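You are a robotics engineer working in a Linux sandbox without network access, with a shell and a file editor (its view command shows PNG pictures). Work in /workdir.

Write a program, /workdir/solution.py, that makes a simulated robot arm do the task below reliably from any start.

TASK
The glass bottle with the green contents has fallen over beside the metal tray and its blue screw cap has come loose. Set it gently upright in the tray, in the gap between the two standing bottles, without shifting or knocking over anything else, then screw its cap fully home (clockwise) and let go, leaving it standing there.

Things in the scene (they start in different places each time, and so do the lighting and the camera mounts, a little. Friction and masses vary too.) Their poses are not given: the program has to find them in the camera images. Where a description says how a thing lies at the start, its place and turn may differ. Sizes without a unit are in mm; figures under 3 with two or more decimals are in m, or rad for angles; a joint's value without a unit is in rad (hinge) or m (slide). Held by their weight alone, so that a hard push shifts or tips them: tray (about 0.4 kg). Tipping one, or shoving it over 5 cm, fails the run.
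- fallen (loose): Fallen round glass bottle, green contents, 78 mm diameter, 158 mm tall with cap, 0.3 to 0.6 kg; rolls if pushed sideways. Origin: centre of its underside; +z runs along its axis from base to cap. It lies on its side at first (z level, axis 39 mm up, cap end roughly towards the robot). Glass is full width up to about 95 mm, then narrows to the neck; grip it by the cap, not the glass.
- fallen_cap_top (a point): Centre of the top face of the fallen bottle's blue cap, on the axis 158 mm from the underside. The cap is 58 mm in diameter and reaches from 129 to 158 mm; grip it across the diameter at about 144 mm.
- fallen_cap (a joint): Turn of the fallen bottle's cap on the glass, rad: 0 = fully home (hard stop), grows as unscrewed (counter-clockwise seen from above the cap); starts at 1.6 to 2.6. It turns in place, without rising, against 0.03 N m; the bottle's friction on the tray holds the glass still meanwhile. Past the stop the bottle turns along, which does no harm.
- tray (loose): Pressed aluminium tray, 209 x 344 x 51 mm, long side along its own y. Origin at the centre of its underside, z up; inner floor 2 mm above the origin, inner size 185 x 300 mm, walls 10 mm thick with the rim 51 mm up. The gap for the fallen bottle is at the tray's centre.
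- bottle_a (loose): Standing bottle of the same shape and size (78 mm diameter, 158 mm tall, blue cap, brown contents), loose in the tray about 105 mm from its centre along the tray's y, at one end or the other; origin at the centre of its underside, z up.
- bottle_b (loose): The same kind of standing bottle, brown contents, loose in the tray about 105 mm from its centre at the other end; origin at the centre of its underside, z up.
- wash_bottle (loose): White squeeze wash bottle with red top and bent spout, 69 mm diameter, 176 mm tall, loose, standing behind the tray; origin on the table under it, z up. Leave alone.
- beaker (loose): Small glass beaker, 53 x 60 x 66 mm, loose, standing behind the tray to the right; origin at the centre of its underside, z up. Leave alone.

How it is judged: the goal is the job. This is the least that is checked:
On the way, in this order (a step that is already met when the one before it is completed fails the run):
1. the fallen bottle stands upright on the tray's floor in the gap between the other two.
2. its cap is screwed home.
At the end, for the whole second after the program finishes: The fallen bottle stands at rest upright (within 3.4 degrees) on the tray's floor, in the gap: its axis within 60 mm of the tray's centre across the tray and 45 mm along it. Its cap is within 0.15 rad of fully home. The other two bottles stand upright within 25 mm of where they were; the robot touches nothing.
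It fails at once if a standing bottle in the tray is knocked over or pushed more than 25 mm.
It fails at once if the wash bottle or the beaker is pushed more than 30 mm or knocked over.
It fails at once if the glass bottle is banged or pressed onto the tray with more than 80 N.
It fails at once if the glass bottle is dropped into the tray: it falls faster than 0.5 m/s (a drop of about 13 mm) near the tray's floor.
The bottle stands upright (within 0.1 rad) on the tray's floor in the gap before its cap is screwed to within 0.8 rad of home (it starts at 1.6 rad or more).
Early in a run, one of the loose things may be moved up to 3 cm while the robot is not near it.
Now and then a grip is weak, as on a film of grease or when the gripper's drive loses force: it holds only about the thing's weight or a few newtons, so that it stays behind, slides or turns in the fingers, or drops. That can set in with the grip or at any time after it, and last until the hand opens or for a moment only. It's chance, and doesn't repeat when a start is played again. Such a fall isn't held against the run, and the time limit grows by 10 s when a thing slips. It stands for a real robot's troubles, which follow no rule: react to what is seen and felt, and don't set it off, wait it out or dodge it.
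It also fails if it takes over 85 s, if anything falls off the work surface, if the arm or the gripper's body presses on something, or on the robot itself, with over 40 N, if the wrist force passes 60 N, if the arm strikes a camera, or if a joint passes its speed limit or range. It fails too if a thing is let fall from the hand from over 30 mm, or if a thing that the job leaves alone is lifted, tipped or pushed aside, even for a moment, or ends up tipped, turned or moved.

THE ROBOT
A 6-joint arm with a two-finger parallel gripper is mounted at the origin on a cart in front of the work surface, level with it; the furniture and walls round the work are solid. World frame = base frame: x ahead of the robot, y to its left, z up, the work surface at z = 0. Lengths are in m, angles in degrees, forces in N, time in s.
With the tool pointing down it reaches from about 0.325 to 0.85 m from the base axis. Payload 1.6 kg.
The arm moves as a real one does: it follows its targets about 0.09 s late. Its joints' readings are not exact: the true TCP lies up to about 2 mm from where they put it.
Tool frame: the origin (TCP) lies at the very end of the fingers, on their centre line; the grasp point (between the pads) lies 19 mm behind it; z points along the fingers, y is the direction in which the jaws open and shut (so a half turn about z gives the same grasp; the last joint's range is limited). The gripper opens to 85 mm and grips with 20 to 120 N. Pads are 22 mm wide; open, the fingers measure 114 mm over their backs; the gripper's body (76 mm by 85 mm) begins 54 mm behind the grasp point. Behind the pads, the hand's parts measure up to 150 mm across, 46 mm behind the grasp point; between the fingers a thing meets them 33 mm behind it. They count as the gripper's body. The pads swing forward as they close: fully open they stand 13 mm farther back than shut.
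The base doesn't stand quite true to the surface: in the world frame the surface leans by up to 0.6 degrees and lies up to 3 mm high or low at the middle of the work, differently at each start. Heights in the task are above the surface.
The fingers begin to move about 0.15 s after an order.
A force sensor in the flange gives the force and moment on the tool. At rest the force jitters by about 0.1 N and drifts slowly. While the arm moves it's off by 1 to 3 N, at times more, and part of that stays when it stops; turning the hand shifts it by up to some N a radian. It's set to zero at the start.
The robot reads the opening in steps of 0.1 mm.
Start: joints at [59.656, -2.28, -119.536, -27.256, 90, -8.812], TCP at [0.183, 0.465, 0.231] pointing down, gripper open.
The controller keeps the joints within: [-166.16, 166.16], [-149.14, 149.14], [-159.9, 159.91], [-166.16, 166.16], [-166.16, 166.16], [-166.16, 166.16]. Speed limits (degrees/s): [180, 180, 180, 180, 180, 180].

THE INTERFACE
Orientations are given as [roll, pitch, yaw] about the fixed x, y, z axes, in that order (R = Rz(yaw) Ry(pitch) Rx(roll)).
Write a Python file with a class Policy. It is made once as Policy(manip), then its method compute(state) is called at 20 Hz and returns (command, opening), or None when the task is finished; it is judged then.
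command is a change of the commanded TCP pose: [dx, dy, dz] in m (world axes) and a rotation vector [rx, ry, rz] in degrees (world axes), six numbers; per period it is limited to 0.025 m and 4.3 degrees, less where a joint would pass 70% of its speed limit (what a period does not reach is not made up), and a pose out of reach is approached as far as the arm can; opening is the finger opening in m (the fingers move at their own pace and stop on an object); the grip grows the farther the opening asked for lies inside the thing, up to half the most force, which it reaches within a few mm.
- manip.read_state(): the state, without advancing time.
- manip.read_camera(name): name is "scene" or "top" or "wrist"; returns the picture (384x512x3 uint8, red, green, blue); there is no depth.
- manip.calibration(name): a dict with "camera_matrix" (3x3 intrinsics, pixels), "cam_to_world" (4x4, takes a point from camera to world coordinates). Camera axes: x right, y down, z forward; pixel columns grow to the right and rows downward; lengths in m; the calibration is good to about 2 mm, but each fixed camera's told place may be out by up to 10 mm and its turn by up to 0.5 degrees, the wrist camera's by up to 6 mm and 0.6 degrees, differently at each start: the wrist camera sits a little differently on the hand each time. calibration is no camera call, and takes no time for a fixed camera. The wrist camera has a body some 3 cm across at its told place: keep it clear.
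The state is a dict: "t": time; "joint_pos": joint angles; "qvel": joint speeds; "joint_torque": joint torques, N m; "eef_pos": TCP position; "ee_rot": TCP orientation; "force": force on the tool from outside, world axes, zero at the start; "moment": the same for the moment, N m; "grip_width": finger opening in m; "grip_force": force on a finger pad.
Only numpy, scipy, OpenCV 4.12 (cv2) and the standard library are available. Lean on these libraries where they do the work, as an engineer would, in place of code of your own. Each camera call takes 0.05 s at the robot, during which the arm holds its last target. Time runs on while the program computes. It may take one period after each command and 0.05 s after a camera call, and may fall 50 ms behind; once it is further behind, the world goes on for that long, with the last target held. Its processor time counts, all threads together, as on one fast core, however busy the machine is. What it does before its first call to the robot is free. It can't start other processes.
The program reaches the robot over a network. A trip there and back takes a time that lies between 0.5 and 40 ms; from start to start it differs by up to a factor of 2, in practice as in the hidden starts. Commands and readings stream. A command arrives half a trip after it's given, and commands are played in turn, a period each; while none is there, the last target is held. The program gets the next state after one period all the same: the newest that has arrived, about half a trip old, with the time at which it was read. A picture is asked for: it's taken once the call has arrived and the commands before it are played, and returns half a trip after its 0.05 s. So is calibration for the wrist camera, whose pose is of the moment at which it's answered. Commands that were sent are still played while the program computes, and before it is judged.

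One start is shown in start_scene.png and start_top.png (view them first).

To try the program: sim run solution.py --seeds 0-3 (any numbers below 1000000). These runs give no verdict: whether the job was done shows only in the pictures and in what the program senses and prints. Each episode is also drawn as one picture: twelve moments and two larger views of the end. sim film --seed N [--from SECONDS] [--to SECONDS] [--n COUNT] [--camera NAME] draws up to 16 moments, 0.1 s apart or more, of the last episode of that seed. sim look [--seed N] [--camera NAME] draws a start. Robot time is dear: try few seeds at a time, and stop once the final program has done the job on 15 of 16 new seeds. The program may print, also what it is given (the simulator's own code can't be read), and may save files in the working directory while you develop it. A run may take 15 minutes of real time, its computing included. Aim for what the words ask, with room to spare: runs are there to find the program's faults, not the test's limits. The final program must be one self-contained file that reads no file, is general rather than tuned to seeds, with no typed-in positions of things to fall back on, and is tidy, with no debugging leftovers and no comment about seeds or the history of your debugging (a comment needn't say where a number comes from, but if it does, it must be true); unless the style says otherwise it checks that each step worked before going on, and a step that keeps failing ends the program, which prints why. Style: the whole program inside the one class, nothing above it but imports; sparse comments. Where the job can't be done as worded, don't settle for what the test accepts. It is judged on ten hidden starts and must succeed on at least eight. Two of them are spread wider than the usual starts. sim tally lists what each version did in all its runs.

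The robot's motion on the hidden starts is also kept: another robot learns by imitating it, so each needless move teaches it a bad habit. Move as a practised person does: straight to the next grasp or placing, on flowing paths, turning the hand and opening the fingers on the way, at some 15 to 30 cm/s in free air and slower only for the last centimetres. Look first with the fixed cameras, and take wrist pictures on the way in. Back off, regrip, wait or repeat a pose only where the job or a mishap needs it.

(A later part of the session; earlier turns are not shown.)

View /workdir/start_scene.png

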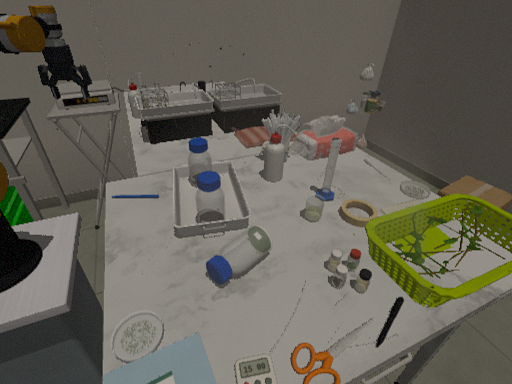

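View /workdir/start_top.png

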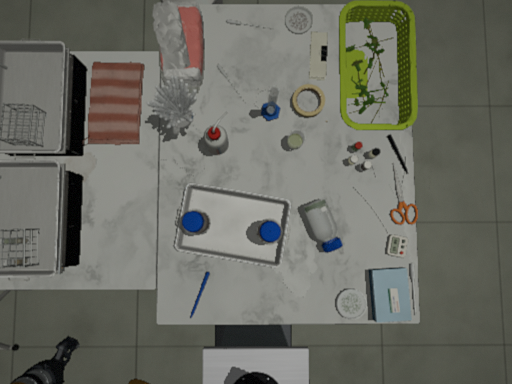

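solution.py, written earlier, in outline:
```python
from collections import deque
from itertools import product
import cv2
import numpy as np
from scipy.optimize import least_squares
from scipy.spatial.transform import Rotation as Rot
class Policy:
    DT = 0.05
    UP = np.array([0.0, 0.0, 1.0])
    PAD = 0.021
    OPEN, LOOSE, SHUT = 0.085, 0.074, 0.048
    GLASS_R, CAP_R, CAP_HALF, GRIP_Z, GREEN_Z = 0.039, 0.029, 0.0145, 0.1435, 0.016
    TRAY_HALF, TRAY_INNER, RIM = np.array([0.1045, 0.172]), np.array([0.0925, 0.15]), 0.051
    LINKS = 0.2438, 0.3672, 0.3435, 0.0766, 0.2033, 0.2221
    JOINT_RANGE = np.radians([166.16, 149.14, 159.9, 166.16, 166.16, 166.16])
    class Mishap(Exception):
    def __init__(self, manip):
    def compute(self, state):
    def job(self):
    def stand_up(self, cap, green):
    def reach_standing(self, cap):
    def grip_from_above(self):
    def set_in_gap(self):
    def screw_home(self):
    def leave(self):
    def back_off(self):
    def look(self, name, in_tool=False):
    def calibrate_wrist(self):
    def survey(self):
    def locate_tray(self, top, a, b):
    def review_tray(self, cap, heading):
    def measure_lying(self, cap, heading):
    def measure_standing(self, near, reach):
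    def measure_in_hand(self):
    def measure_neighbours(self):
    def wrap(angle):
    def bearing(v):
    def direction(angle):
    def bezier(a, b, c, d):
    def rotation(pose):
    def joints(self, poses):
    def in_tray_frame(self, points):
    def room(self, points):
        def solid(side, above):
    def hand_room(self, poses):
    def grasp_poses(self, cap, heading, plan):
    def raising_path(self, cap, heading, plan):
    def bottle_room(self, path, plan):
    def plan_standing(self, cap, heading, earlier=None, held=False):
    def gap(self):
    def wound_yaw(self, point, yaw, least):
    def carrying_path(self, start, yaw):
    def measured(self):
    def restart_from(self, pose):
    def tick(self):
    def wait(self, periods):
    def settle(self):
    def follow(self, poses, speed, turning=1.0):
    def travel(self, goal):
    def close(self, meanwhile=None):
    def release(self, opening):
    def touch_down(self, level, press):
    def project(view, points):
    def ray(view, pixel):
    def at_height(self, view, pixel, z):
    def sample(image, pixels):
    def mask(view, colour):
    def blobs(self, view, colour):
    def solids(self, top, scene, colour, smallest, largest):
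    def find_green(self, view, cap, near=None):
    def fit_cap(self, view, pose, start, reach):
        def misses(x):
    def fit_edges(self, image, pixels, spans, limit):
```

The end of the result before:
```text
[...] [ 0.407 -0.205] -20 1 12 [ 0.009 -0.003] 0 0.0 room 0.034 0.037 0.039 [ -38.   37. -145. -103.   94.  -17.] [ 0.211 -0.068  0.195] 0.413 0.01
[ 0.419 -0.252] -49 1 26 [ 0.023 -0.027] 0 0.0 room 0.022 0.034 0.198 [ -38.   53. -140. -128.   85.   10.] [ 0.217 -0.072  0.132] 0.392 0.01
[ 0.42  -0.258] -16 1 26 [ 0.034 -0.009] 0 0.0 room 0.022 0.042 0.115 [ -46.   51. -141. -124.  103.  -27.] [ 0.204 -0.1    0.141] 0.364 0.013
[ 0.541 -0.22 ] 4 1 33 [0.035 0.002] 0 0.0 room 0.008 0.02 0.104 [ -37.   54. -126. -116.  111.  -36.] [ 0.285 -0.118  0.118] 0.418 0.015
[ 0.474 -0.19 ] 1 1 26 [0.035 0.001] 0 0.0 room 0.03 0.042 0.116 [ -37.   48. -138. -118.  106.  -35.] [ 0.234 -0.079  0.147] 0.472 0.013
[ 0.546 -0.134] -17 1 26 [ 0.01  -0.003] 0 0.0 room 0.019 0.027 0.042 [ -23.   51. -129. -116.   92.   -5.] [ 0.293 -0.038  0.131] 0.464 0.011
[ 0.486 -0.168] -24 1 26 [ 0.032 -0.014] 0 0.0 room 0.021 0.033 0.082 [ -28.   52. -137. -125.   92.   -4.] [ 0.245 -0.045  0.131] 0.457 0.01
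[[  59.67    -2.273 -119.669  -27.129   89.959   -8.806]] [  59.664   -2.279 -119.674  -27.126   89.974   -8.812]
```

```bash
cd /workdir; sim run dev.py --seeds 0
```

```text
seed 0: ran (21.71 s, 0.12 s of it while the program computed)
  peaks (forces smoothed over 0.04 s; joint_speed as a share of its limit): {'wrist_N': 14.29, 'joint_speed': 0.46}
  printed:
    Done: the bottle stands in the gap with its cap home.
    tag 995433
    0.00   fit_mount (array([ 0.0038, -0.003 ,  0.0027]), np.float32(0.602788)) bias [0. 0. 0.] cpu 0.023
    0.00   survey (array([ 0.467 , -0.2505,  0.039 ]), array([ 0.5904, -0.2232,  0.039 ])) bias [0. 0. 0.] cpu 0.078
    0.00 stand_up [ 0.1832  0.4647  0.2518  1.1953 -0.0024]
    0.00   plan_standing {'side': 1, 'tilt': np.float64(0.6981317007977318), 'spot': array([ 0.5011, -0.243 ]), 'turn': 0, 'lift': np.float64(0.0)} bias [0. 0. 0.] cpu 0.012
    3.93   measure_lying (array([ 0.4637, -0.2663,  0.039 ]), np.float64(0.2415315874973961)) bias [0. 0. 0.] cpu 0.039
    3.93   plan_standing {'side': 1, 'tilt': np.float64(0.6981317007977318), 'spot': array([ 0.4977, -0.2579]), 'turn': 0, 'lift': np.float64(0.0)} bias [0. 0. 0.] cpu 0.016
    5.57 close [ 0.4637 -0.2663  0.039   0.2415  0.6981]
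    5.77   review_tray None bias [-0.0045 -0.0005  0.    ] cpu 0.067
    6.05   plan_standing {'side': 1, 'tilt': np.float64(0.6981317007977318), 'spot': array([ 0.4977, -0.2579]), 'turn': 0, 'lift': np.float64(0.0)} bias [-0.0045 -0.0005  0.    ] cpu 0.002
    8.00   measure_in_hand None bias [-0.0045 -0.0005  0.    ] cpu 0.006
    8.00 touch_down [ 0.4977 -0.2579  0.1555  0.2415 -0.8727]
    9.14 release [ 0.4977 -0.2579  0.1427  0.2415 -0.8727]
    10.34 grip_from_above [ 0.4977 -0.2579  0.1427  0.2415  0.    ]
    10.54   measure_standing [ 0.4963 -0.26    0.1427] bias [-0.0045 -0.0005  0.    ] cpu 0.025
    10.88 close [ 0.4963 -0.26    0.1427  0.2415  0.    ]
    11.38 set_in_gap [ 0.4963 -0.26    0.1427  0.2415  0.    ]
    13.93   measure_neighbours None bias [0.0029 0.0031 0.    ] cpu 0.032
    14.86 touch_down [0.5288 0.0872 0.1587 0.3288 0.    ]
    15.96 screw_home [0.5288 0.0872 0.1452 0.3288 0.    ]
    19.06 leave [ 0.5288  0.0872  0.1452 -2.6212  0.    ]
    19.06 release [ 0.5288  0.0872  0.1452 -2.6212  0.    ]
    20.31   measure_standing [0.5288 0.0859 0.1452] bias [0.0029 0.0031 0.    ] cpu 0.015
seed 0 drawn, picture: /workdir/pics/film_18_0.png
1 run
```

```bash
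cd /workdir; cat > show.py <<'E'
import pickle,sys,cv2,numpy as np
from solution import Policy
P=Policy.__new__(Policy)
log,pics,text=pickle.load(open('d/r%s.pkl'%sys.argv[1],'rb'))
ims=[]
for v in pics[3:]:
    im=np.clip(v['image'][:,:,::-1]*1.3,0,255).astype('u1').copy()
    for c,ax in v['fits']:
        u=np.cross(ax,[.6,.5,.62]);u/=np.linalg.norm(u);t=np.linspace(0,6.283,60)[:,None]
        for s in(1,-1): cv2.polylines(im,[np.round(P.project(v,c+s*.0145*ax+.029*(np.cos(t)*u+np.sin(t)*np.cross(ax,u)))).astype('i4')],True,(0,255,255))
    cv2.putText(im,'%.1f %s'%(v['t'],v['phase']),(5,15),0,.5,(0,0,255));ims.append(im)
ims=ims[:12]
while len(ims)%3: ims.append(ims[0]*0)
cv2.imwrite('a.png',np.vstack([np.hstack(ims[i:i+3]) for i in range(0,len(ims),3)]))
T=np.array([l['t'] for l in log]);W=1800
X=np.array([l['meas'] for l in log])
rows=[('force',np.array([l['force'] for l in log])),('moment',np.array([l['moment'] for l in log])),('Mz',np.array([l['moment'][2:] for l in log])),('width',np.array([[l['grip_width']] for l in log])),('gripF',np.array([[l['grip_force']] for l in log])),('speed',np.r_[0,np.linalg.norm(np.diff(X[:,:3],axis=0),axis=1)/np.maximum(np.diff(T),.01)][:,None]),('z',X[:,2:3])]
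o=np.full((170*len(rows),W,3),255,'u1')
for i,(n,Y) in enumerate(rows):
    lo,hi=Y.min(),Y.max()+1e-9
    for s in range(int(T[-1])+1): x=int(s/T[-1]*W);cv2.line(o,(x,i*170),(x,i*170+160),(225,225,225));cv2.putText(o,str(s),(x,i*170+168),0,.35,(0,0,0))
    for k in range(Y.shape[1]): cv2.polylines(o,[np.c_[T/T[-1]*W,i*170+158-(Y[:,k]-lo)/(hi-lo)*150].astype('i4')],False,[(0,0,255),(0,150,0),(255,0,0)][k])
    cv2.putText(o,'%s %.3f..%.3f'%(n,lo,hi),(5,i*170+15),0,.55,(0,0,0))
cv2.imwrite('b.png',o)
if len(sys.argv)>2:
    np.set_printoptions(precision=3,suppress=True,linewidth=200)
    for l in log:
        if float(sys.argv[2])<=l['t']<=float(sys.argv[3]): print('%.2f'%l['t'],l['phase'],'z %.4f %.4f yaw %.3f'%(l['sent'][2],l['meas'][2],l['meas'][3]),l['force'],l['moment'],'%.4f %.1f'%(l['grip_width'],l['grip_force']))
E
python3 show.py 995433 15.5 19.6
```

View /workdir/pics/film_18_0.png

View /workdir/a.png

View /workdir/b.png

```text
15.51 touch_down z 0.1512 0.1545 yaw 0.329 [ 4.333 -3.452 -5.11 ] [-0.115 -0.138 -0.039] 0.0564 64.8
15.56 touch_down z 0.1505 0.1537 yaw 0.329 [ 4.482 -3.964 -4.976] [-0.138 -0.125 -0.044] 0.0564 64.8
15.61 touch_down z 0.1497 0.1529 yaw 0.329 [ 4.827 -3.366 -4.997] [-0.11  -0.164 -0.062] 0.0564 64.8
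15.66 touch_down z 0.1490 0.1521 yaw 0.329 [ 5.54  -3.219 -5.626] [-0.107 -0.161 -0.046] 0.0564 64.8
15.71 touch_down z 0.1482 0.1513 yaw 0.329 [ 5.426 -2.698 -4.491] [-0.11  -0.171 -0.028] 0.0564 64.8
15.76 touch_down z 0.1475 0.1506 yaw 0.329 [ 5.474 -2.872 -4.958] [-0.088 -0.154 -0.048] 0.0564 64.8
15.81 touch_down z 0.1467 0.1498 yaw 0.329 [ 4.58  -3.34  -5.051] [-0.091 -0.143 -0.032] 0.0564 64.8
15.86 touch_down z 0.1460 0.1490 yaw 0.329 [ 4.329 -3.007 -5.076] [-0.1   -0.143 -0.056] 0.0564 64.8
15.91 touch_down z 0.1452 0.1483 yaw 0.329 [ 4.327 -2.407 -5.186] [-0.104 -0.123 -0.034] 0.0564 64.8
15.96 screw_home z 0.1452 0.1475 yaw 0.329 [ 2.464 -1.567  0.123] [ 0.104  0.157 -0.049] 0.0564 65.2
16.01 screw_home z 0.1452 0.1476 yaw 0.329 [ 1.259 -2.097  3.925] [ 0.045  0.544 -0.036] 0.0564 65.1
16.06 screw_home z 0.1452 0.1477 yaw 0.329 [ 0.165 -2.426  7.306] [ 0.087  0.902 -0.032] 0.0564 65.5
16.11 screw_home z 0.1452 0.1477 yaw 0.329 [-0.749 -2.364  7.877] [ 0.116  1.017 -0.033] 0.0564 65.5
16.16 screw_home z 0.1452 0.1477 yaw 0.326 [-0.649 -2.038  7.766] [0.141 1.026 0.016] 0.0564 65.6
16.21 screw_home z 0.1452 0.1477 yaw 0.315 [-0.73  -2.762  7.701] [0.137 1.033 0.01 ] 0.0564 65.6
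16.26 screw_home z 0.1452 0.1477 yaw 0.295 [-0.561 -2.651  7.918] [0.122 1.032 0.02 ] 0.0564 65.6
16.31 screw_home z 0.1452 0.1477 yaw 0.266 [-0.754 -3.496  7.977] [0.117 1.009 0.032] 0.0564 65.6
16.36 screw_home z 0.1452 0.1477 yaw 0.227 [ 0.052 -3.422  7.581] [0.1   1.021 0.033] 0.0564 65.6
16.41 screw_home z 0.1452 0.1477 yaw 0.181 [-0.045 -3.323  7.41 ] [0.137 0.9   0.036] 0.0564 65.6
16.46 screw_home z 0.1452 0.1476 yaw 0.130 [ 1.869 -2.139  5.882] [0.494 0.533 0.009] 0.0564 65.5
16.51 screw_home z 0.1452 0.1476 yaw 0.076 [ 7.058 -3.89   2.226] [-0.157 -0.433 -0.009] 0.0564 65.6
16.56 screw_home z 0.1452 0.1476 yaw 0.022 [ 6.154 -5.628  2.033] [-0.177 -0.346 -0.033] 0.0564 65.5
16.61 screw_home z 0.1452 0.1475 yaw -0.033 [ 5.429 -5.261  2.218] [-0.182 -0.038  0.032] 0.0564 65.5
16.66 screw_home z 0.1452 0.1475 yaw -0.088 [ 3.829 -5.738  3.699] [-0.228  0.186  0.016] 0.0564 65.6
16.71 screw_home z 0.1452 0.1475 yaw -0.142 [ 5.813 -5.482  2.537] [-0.204 -0.143  0.008] 0.0564 65.5
16.76 screw_home z 0.1452 0.1475 yaw -0.196 [ 5.634 -6.65   2.46 ] [-0.325 -0.146  0.015] 0.0564 65.5
16.81 screw_home z 0.1452 0.1475 yaw -0.251 [ 5.964 -6.75   2.905] [-0.297 -0.138  0.022] 0.0564 65.4
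16.86 screw_home z 0.1452 0.1475 yaw -0.306 [ 6.349 -7.762  2.888] [-0.315 -0.123 -0.002] 0.0564 65.4
16.91 screw_home z 0.1452 0.1475 yaw -0.360 [ 6.295 -8.223  2.495] [-0.362 -0.101 -0.002] 0.0564 65.4
16.96 screw_home z 0.1452 0.1475 yaw -0.415 [ 5.212 -9.009  2.776] [-0.394 -0.058 -0.006] 0.0564 65.3
17.01 screw_home z 0.1452 0.1475 yaw -0.470 [ 5.737 -9.617  3.396] [-0.441 -0.058 -0.024] 0.0564 65.3
17.06 screw_home z 0.1452 0.1475 yaw -0.524 [ 5.81  -9.467  3.502] [-0.401 -0.039 -0.02 ] 0.0564 65.4
17.11 screw_home z 0.1452 0.1475 yaw -0.579 [ 5.097 -9.316  4.494] [-0.446  0.008  0.002] 0.0564 65.4
17.16 screw_home z 0.1452 0.1475 yaw -0.634 [ 4.646 -9.457  3.855] [-0.496  0.035 -0.019] 0.0564 65.4
17.21 screw_home z 0.1452 0.1475 yaw -0.688 [  4.861 -10.387   3.299] [-0.49   0.066 -0.025] 0.0564 65.4
17.26 screw_home z 0.1452 0.1475 yaw -0.743 [  4.523 -10.873   3.775] [-0.507  0.119 -0.021] 0.0564 65.4
17.31 screw_home z 0.1452 0.1475 yaw -0.798 [  3.07  -10.941   4.   ] [-0.503  0.173 -0.024] 0.0564 65.5
17.36 screw_home z 0.1452 0.1475 yaw -0.852 [  3.414 -11.719   4.01 ] [-0.54   0.184 -0.019] 0.0564 65.5
17.41 screw_home z 0.1452 0.1475 yaw -0.907 [  3.719 -11.759   3.955] [-0.564  0.226 -0.038] 0.0564 65.5
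17.46 screw_home z 0.1452 0.1475 yaw -0.962 [  3.069 -11.821   4.232] [-0.561  0.279 -0.044] 0.0564 65.5
17.51 screw_home z 0.1452 0.1475 yaw -1.016 [  3.083 -12.229   4.238] [-0.571  0.296 -0.038] 0.0564 65.5
17.56 screw_home z 0.1452 0.1475 yaw -1.071 [  2.197 -11.617   4.443] [-0.511  0.297 -0.041] 0.0564 65.6
17.61 screw_home z 0.1452 0.1475 yaw -1.126 [  2.448 -11.16    6.09 ] [-0.482  0.338 -0.051] 0.0564 65.7
17.66 screw_home z 0.1452 0.1475 yaw -1.180 [  1.557 -11.578   7.265] [-0.465  0.349 -0.049] 0.0564 65.7
17.71 screw_home z 0.1452 0.1475 yaw -1.235 [  1.153 -12.211   7.614] [-0.404  0.325 -0.03 ] 0.0564 65.8
17.76 screw_home z 0.1452 0.1475 yaw -1.290 [  1.219 -12.45    7.691] [-0.425  0.353 -0.051] 0.0564 65.8
17.81 screw_home z 0.1452 0.1475 yaw -1.344 [  1.323 -12.875   7.967] [-0.443  0.398 -0.036] 0.0564 65.8
17.86 screw_home z 0.1452 0.1475 yaw -1.399 [  1.247 -12.438   7.506] [-0.453  0.421 -0.034] 0.0564 65.8
17.91 screw_home z 0.1452 0.1475 yaw -1.454 [  0.632 -12.804   7.972] [-0.444  0.443 -0.036] 0.0564 65.8
17.96 screw_home z 0.1452 0.1475 yaw -1.508 [ -0.292 -12.668   8.934] [-0.462  0.474 -0.046] 0.0564 65.8
18.01 screw_home z 0.1452 0.1476 yaw -1.563 [ -0.289 -13.198   8.049] [-0.457  0.46  -0.033] 0.0564 65.8
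18.06 screw_home z 0.1452 0.1476 yaw -1.618 [ -0.88  -13.417   8.119] [-0.446  0.496 -0.034] 0.0564 65.8
18.11 screw_home z 0.1452 0.1476 yaw -1.672 [ -1.112 -13.629   7.961] [-0.457  0.497 -0.04 ] 0.0564 65.8
18.16 screw_home z 0.1452 0.1476 yaw -1.727 [ -1.581 -13.91    7.669] [-0.442  0.483 -0.047] 0.0564 65.8
18.21 screw_home z 0.1452 0.1476 yaw -1.781 [ -2.659 -14.124   7.75 ] [-0.445  0.496 -0.032] 0.0564 65.8
18.26 screw_home z 0.1452 0.1476 yaw -1.836 [ -2.05  -14.188   8.239] [-0.445  0.483 -0.011] 0.0564 65.7
18.31 screw_home z 0.1452 0.1476 yaw -1.891 [ -2.392 -14.487   8.421] [-0.459  0.449 -0.039] 0.0564 65.7
18.36 screw_home z 0.1452 0.1476 yaw -1.945 [ -2.65  -13.909   9.171] [-0.466  0.454 -0.043] 0.0564 65.7
18.41 screw_home z 0.1452 0.1476 yaw -2.000 [ -3.856 -13.653   8.546] [-0.479  0.649  0.03 ] 0.0564 65.7
18.46 screw_home z 0.1452 0.1475 yaw -2.055 [ -8.014 -15.312  11.651] [-0.552  1.553  0.153] 0.0564 66.2
18.51 screw_home z 0.1452 0.1474 yaw -2.110 [ -9.938 -11.963  12.742] [-0.149  1.828  0.186] 0.0564 66.2
18.56 screw_home z 0.1452 0.1474 yaw -2.165 [ -9.796 -14.076  12.281] [-0.329  1.601  0.163] 0.0564 66.1
18.61 screw_home z 0.1452 0.1474 yaw -2.219 [-10.092 -13.586  12.183] [-0.327  1.651  0.179] 0.0564 66.1
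18.66 screw_home z 0.1452 0.1474 yaw -2.272 [ -9.955 -13.939  12.473] [-0.333  1.713  0.194] 0.0564 66.1
18.71 screw_home z 0.1452 0.1474 yaw -2.327 [ -8.006 -12.679  11.334] [-0.116  1.323  0.172] 0.0564 66.1
18.76 screw_home z 0.1452 0.1474 yaw -2.381 [ -9.069 -12.417  12.199] [-0.078  1.419  0.19 ] 0.0564 66.1
18.81 screw_home z 0.1452 0.1474 yaw -2.434 [ -9.171 -11.31   11.963] [-0.036  1.438  0.183] 0.0564 66.0
18.86 screw_home z 0.1452 0.1474 yaw -2.484 [ -9.71  -11.209  11.441] [-0.012  1.414  0.164] 0.0564 66.0
18.91 screw_home z 0.1452 0.1474 yaw -2.527 [ -9.352 -11.935  11.28 ] [0.001 1.381 0.187] 0.0564 65.9
18.96 screw_home z 0.1452 0.1474 yaw -2.562 [ -9.922 -11.462  11.288] [0.03  1.362 0.18 ] 0.0564 65.9
19.01 screw_home z 0.1452 0.1474 yaw -2.588 [-10.699 -11.484  10.645] [0.065 1.349 0.192] 0.0564 65.9
19.06 release z 0.1452 0.1474 yaw -2.603 [-10.22  -11.479  11.255] [0.057 1.334 0.189] 0.0564 65.9
19.11 release z 0.1452 0.1474 yaw -2.612 [-10.132 -11.17   11.348] [0.088 1.326 0.182] 0.0564 65.9
19.16 release z 0.1452 0.1474 yaw -2.616 [-10.394 -10.871  11.177] [0.064 1.318 0.175] 0.0564 65.9
19.21 release z 0.1452 0.1474 yaw -2.617 [-10.366 -10.779  10.852] [0.089 1.326 0.171] 0.0564 65.9
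19.26 release z 0.1452 0.1471 yaw -2.618 [ -7.089 -10.646   0.919] [-0.332  0.249 -0.067] 0.0580 0.6
19.31 release z 0.1452 0.1467 yaw -2.619 [ -6.66  -11.233  -0.134] [-0.374  0.226 -0.085] 0.0647 0.0
19.36 release+ z 0.1454 0.1465 yaw -2.620 [ -7.214 -11.512  -1.011] [-0.398  0.226 -0.09 ] 0.0718 0.0
19.41 release+ z 0.1460 0.1463 yaw -2.620 [ -6.811 -11.312  -0.268] [-0.382  0.221 -0.098] 0.0740 0.0
19.46 release+ z 0.1476 0.1461 yaw -2.620 [ -6.706 -11.103  -0.063] [-0.381  0.216 -0.09 ] 0.0740 0.0
19.51 release+ z 0.1505 0.1459 yaw -2.621 [ -6.335 -11.304   0.05 ] [-0.38   0.225 -0.078] 0.0740 0.0
19.56 release+ z 0.1549 0.1455 yaw -2.621 [ -5.776 -10.992  -0.092] [-0.39   0.218 -0.081] 0.0740 0.0
```

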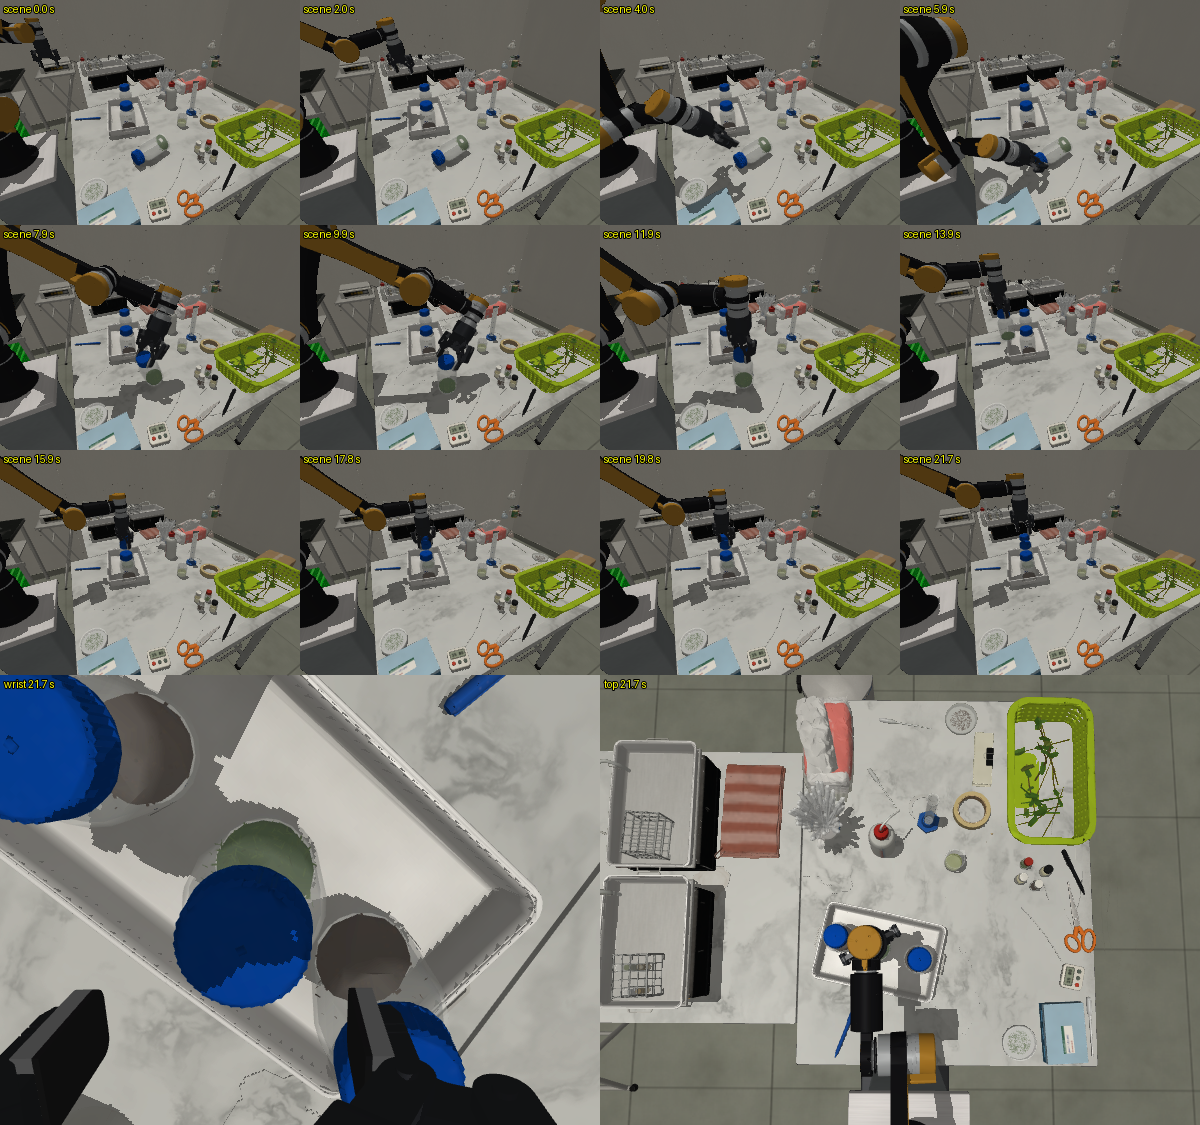

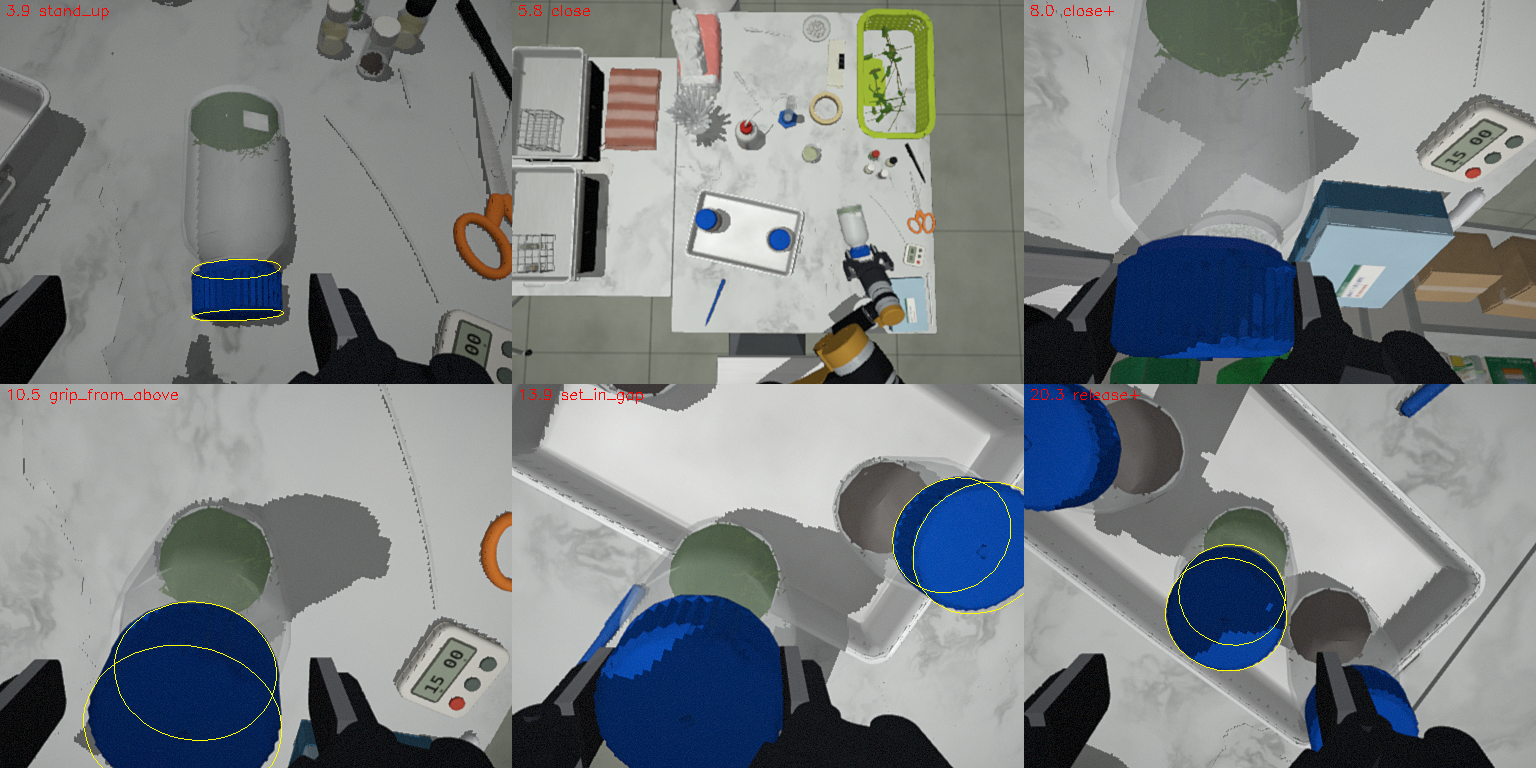

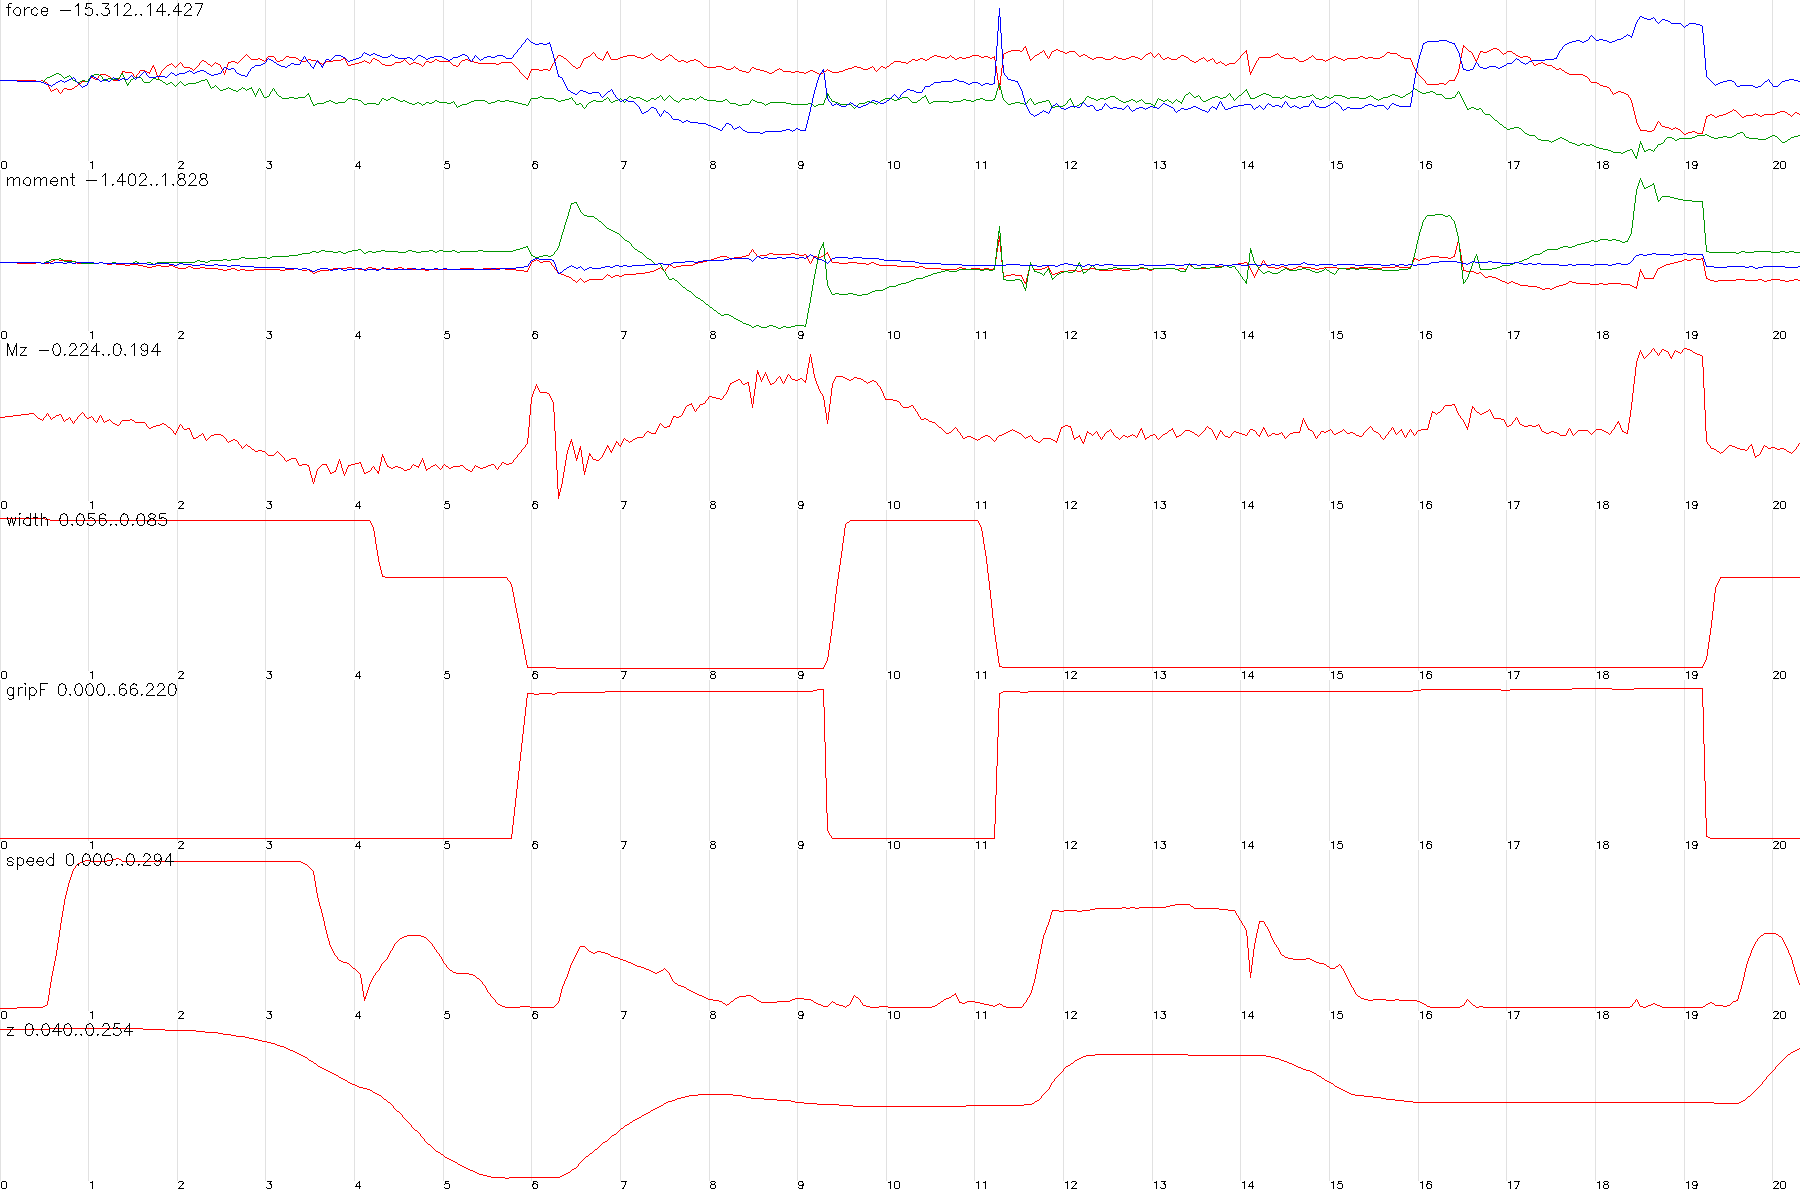

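```bash
cd /workdir; cat > an.py <<'E'
import pickle,sys,cv2,numpy as np
from scipy.spatial.transform import Rotation as Ro
from solution import Policy
np.set_printoptions(precision=4,suppress=True,linewidth=200)
P=Policy.__new__(Policy)
log,pics,text=pickle.load(open('d/r995433.pkl','rb'))
T=np.array([l['t'] for l in log]);X=np.array([l['eef_pos'] for l in log])
for v in pics: print(v['name'],v['t'],v['st']['t'],T[T>v['t']][:2])
def tool(v):
    R=Ro.from_euler('xyz',v['st']['ee_rot'],degrees=True).as_matrix()
    return dict(v,R=R.T@v['R'],at=R.T@(v['at']-v['st']['eef_pos']))
for r in(.029,.0283,.0277):
  P.CAP_R=r
  v=pics[3];x=P.fit_cap(v,lambda x:(x[:3],P.direction(x[3])),[.4637,-.266,.039,.24],.07);print(r,'lying',x,np.median(np.abs(P.fit[0])))
  v=pics[6];x=P.fit_cap(v,lambda x:(x,P.UP),[.496,-.26,.1435],.05);print('  stand',x,np.median(np.abs(P.fit[0])))
  v=pics[8];x=P.fit_cap(v,lambda x:(x,P.UP),[.528,.086,.1435],.03);print('  end',x,np.median(np.abs(P.fit[0])))
  for th in (.87,.5,1.1):
    v=pics[5];x=P.fit_cap(v,lambda x:(x[:3],np.array([np.sin(x[3]),0,np.cos(x[3])])),[0,0,-.021,th],.05);print('  hand',x,np.median(np.abs(P.fit[0])),len(P.fit[1]))
  v=tool(pics[7]);x=P.fit_cap(v,lambda x:(x[:3],np.array([np.sin(x[3]),0,np.cos(x[3])])),[0,0,-.021,0],.05);print('  hand2',x,np.median(np.abs(P.fit[0])))
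  x=P.fit_cap(v,lambda x:(x[:3],P.UP),[0,0,-.021],.05);print('  hand2',x,np.median(np.abs(P.fit[0])))
  for b in ([.512,-.02],[.565,.185]):
    print('  nb',[P.fit_cap(pics[k],lambda x:(np.r_[x,.147],P.UP),b,.035) for k in (7,8)])
for k in (5,6,7):
  v=pics[k] if k==5 else tool(pics[k])
  for o,c,a in P.blobs(v,'green'):
    if a>500: print(k,c,a,o.min(0),o.max(0))
for k,th in ((5,.873),(6,0),(7,0)):
  v=pics[k] if k==5 else tool(pics[k]); ax=np.array([np.sin(th),0,np.cos(th)])
  print(P.project(v,np.array([0,0,-.021])+ax*np.array([[.1275],[.133]])))
l=[l for l in log if abs(l['t']-pics[7]['t'])<.11];print([(x['t'],x['eef_pos']) for x in l],pics[7]['st']['eef_pos'])
E
python3 an.py
```

```text
wrist 0.0 0.1 [0.3833 0.4333]
top 0.0 0.1833 [0.3833 0.4333]
scene 0.0 0.2667 [0.3833 0.4333]
wrist 3.9333 4.0167 [4.0667 4.1167]
top 5.7667 5.85 [5.95 6.  ]
wrist 8.0 8.0917 [8.1417 8.1917]
wrist 10.5417 10.625 [10.675 10.725]
wrist 13.925 14.0083 [14.0583 14.1083]
wrist 20.3083 20.3917 []
0.029 lying [ 0.4643 -0.266   0.0354  0.2445] 0.38082165764710946
  stand [ 0.4948 -0.26    0.1384] 0.5237703035095347
  end [0.5306 0.0863 0.1414] 0.24547557602951242
  hand [-0.0002 -0.0001 -0.018   0.8369] 0.23831648920499865 143
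  hand [-0.0008 -0.0042 -0.0051  1.3147] 0.5406727713830194 143
  hand [-0.0002 -0.0001 -0.018   0.8369] 0.23851199867488088 143
  hand2 [-0.0011 -0.0016 -0.0143  0.0037] 0.3231568367705052
  hand2 [-0.0011 -0.0016 -0.0143] 0.3181919624897109
  nb [array([ 0.5074, -0.0158]), array([ 0.5001, -0.0236])]
  nb [None, array([0.554 , 0.1818])]
0.0283 lying [ 0.4636 -0.2662  0.04    0.2403] 0.28625554830598476
  stand [ 0.4967 -0.26    0.1408] 0.5915622034604239
  end [0.5289 0.0859 0.1457] 0.23925815694784536
  hand [ 0.0006  0.0004 -0.0191  0.839 ] 0.24354502326791685 143
  hand [ 0.007   0.0007 -0.0179  1.2229] 0.7090288988505276 143
  hand [ 0.0006  0.0004 -0.0191  0.839 ] 0.2435568602978347 143
  hand2 [ 0.0004 -0.0012 -0.0165 -0.0021] 0.35217328172283946
  hand2 [ 0.0004 -0.0013 -0.0165] 0.3594124724611991
  nb [array([ 0.5077, -0.0147]), array([ 0.5   , -0.0227])]
  nb [None, array([0.5533, 0.1819])]
0.0277 lying [ 0.463  -0.2664  0.0438  0.2369] 0.16813685377085305
  stand [ 0.4983 -0.26    0.1428] 0.6454990598117868
  end [0.5274 0.0856 0.1494] 0.24117869493356742
  hand [ 0.0013  0.0008 -0.0202  0.8412] 0.23780518211815954 143
  hand [ 0.0083  0.0011 -0.0202  1.2131] 0.7231002147632569 143
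  hand [ 0.0012  0.0007 -0.02    0.84  ] 0.2279854802387452 143
  hand2 [ 0.0017 -0.001  -0.0184 -0.0064] 0.3660850417464895
  hand2 [ 0.0017 -0.001  -0.0183] 0.3808887486008301
  nb [array([ 0.5077, -0.014 ]), array([ 0.5001, -0.022 ])]
  nb [None, array([0.5526, 0.182 ])]
5 [200.5821  33.1416] 9638.0 [122.   0.] [276.  76.]
6 [443.1142 286.3782] 1593.0 [415. 257.] [470. 315.]
6 [214.7537 176.2981] 9073.5 [159. 124.] [270. 227.]
7 [213.3859 185.069 ] 7463.0 [158. 140.] [266. 231.]
[[200.7958  18.1644]
 [201.3553   9.0809]]
[[214.4968 195.4362]
 [215.2031 192.8812]]
[[214.4968 195.4362]
 [215.2031 192.8812]]
[(13.825, array([0.4116, 0.06  , 0.1933])), (13.875, array([0.4178, 0.0673, 0.1934])), (13.925, array([0.4247, 0.0739, 0.1934]))] [0.4373 0.0827 0.1935]
```

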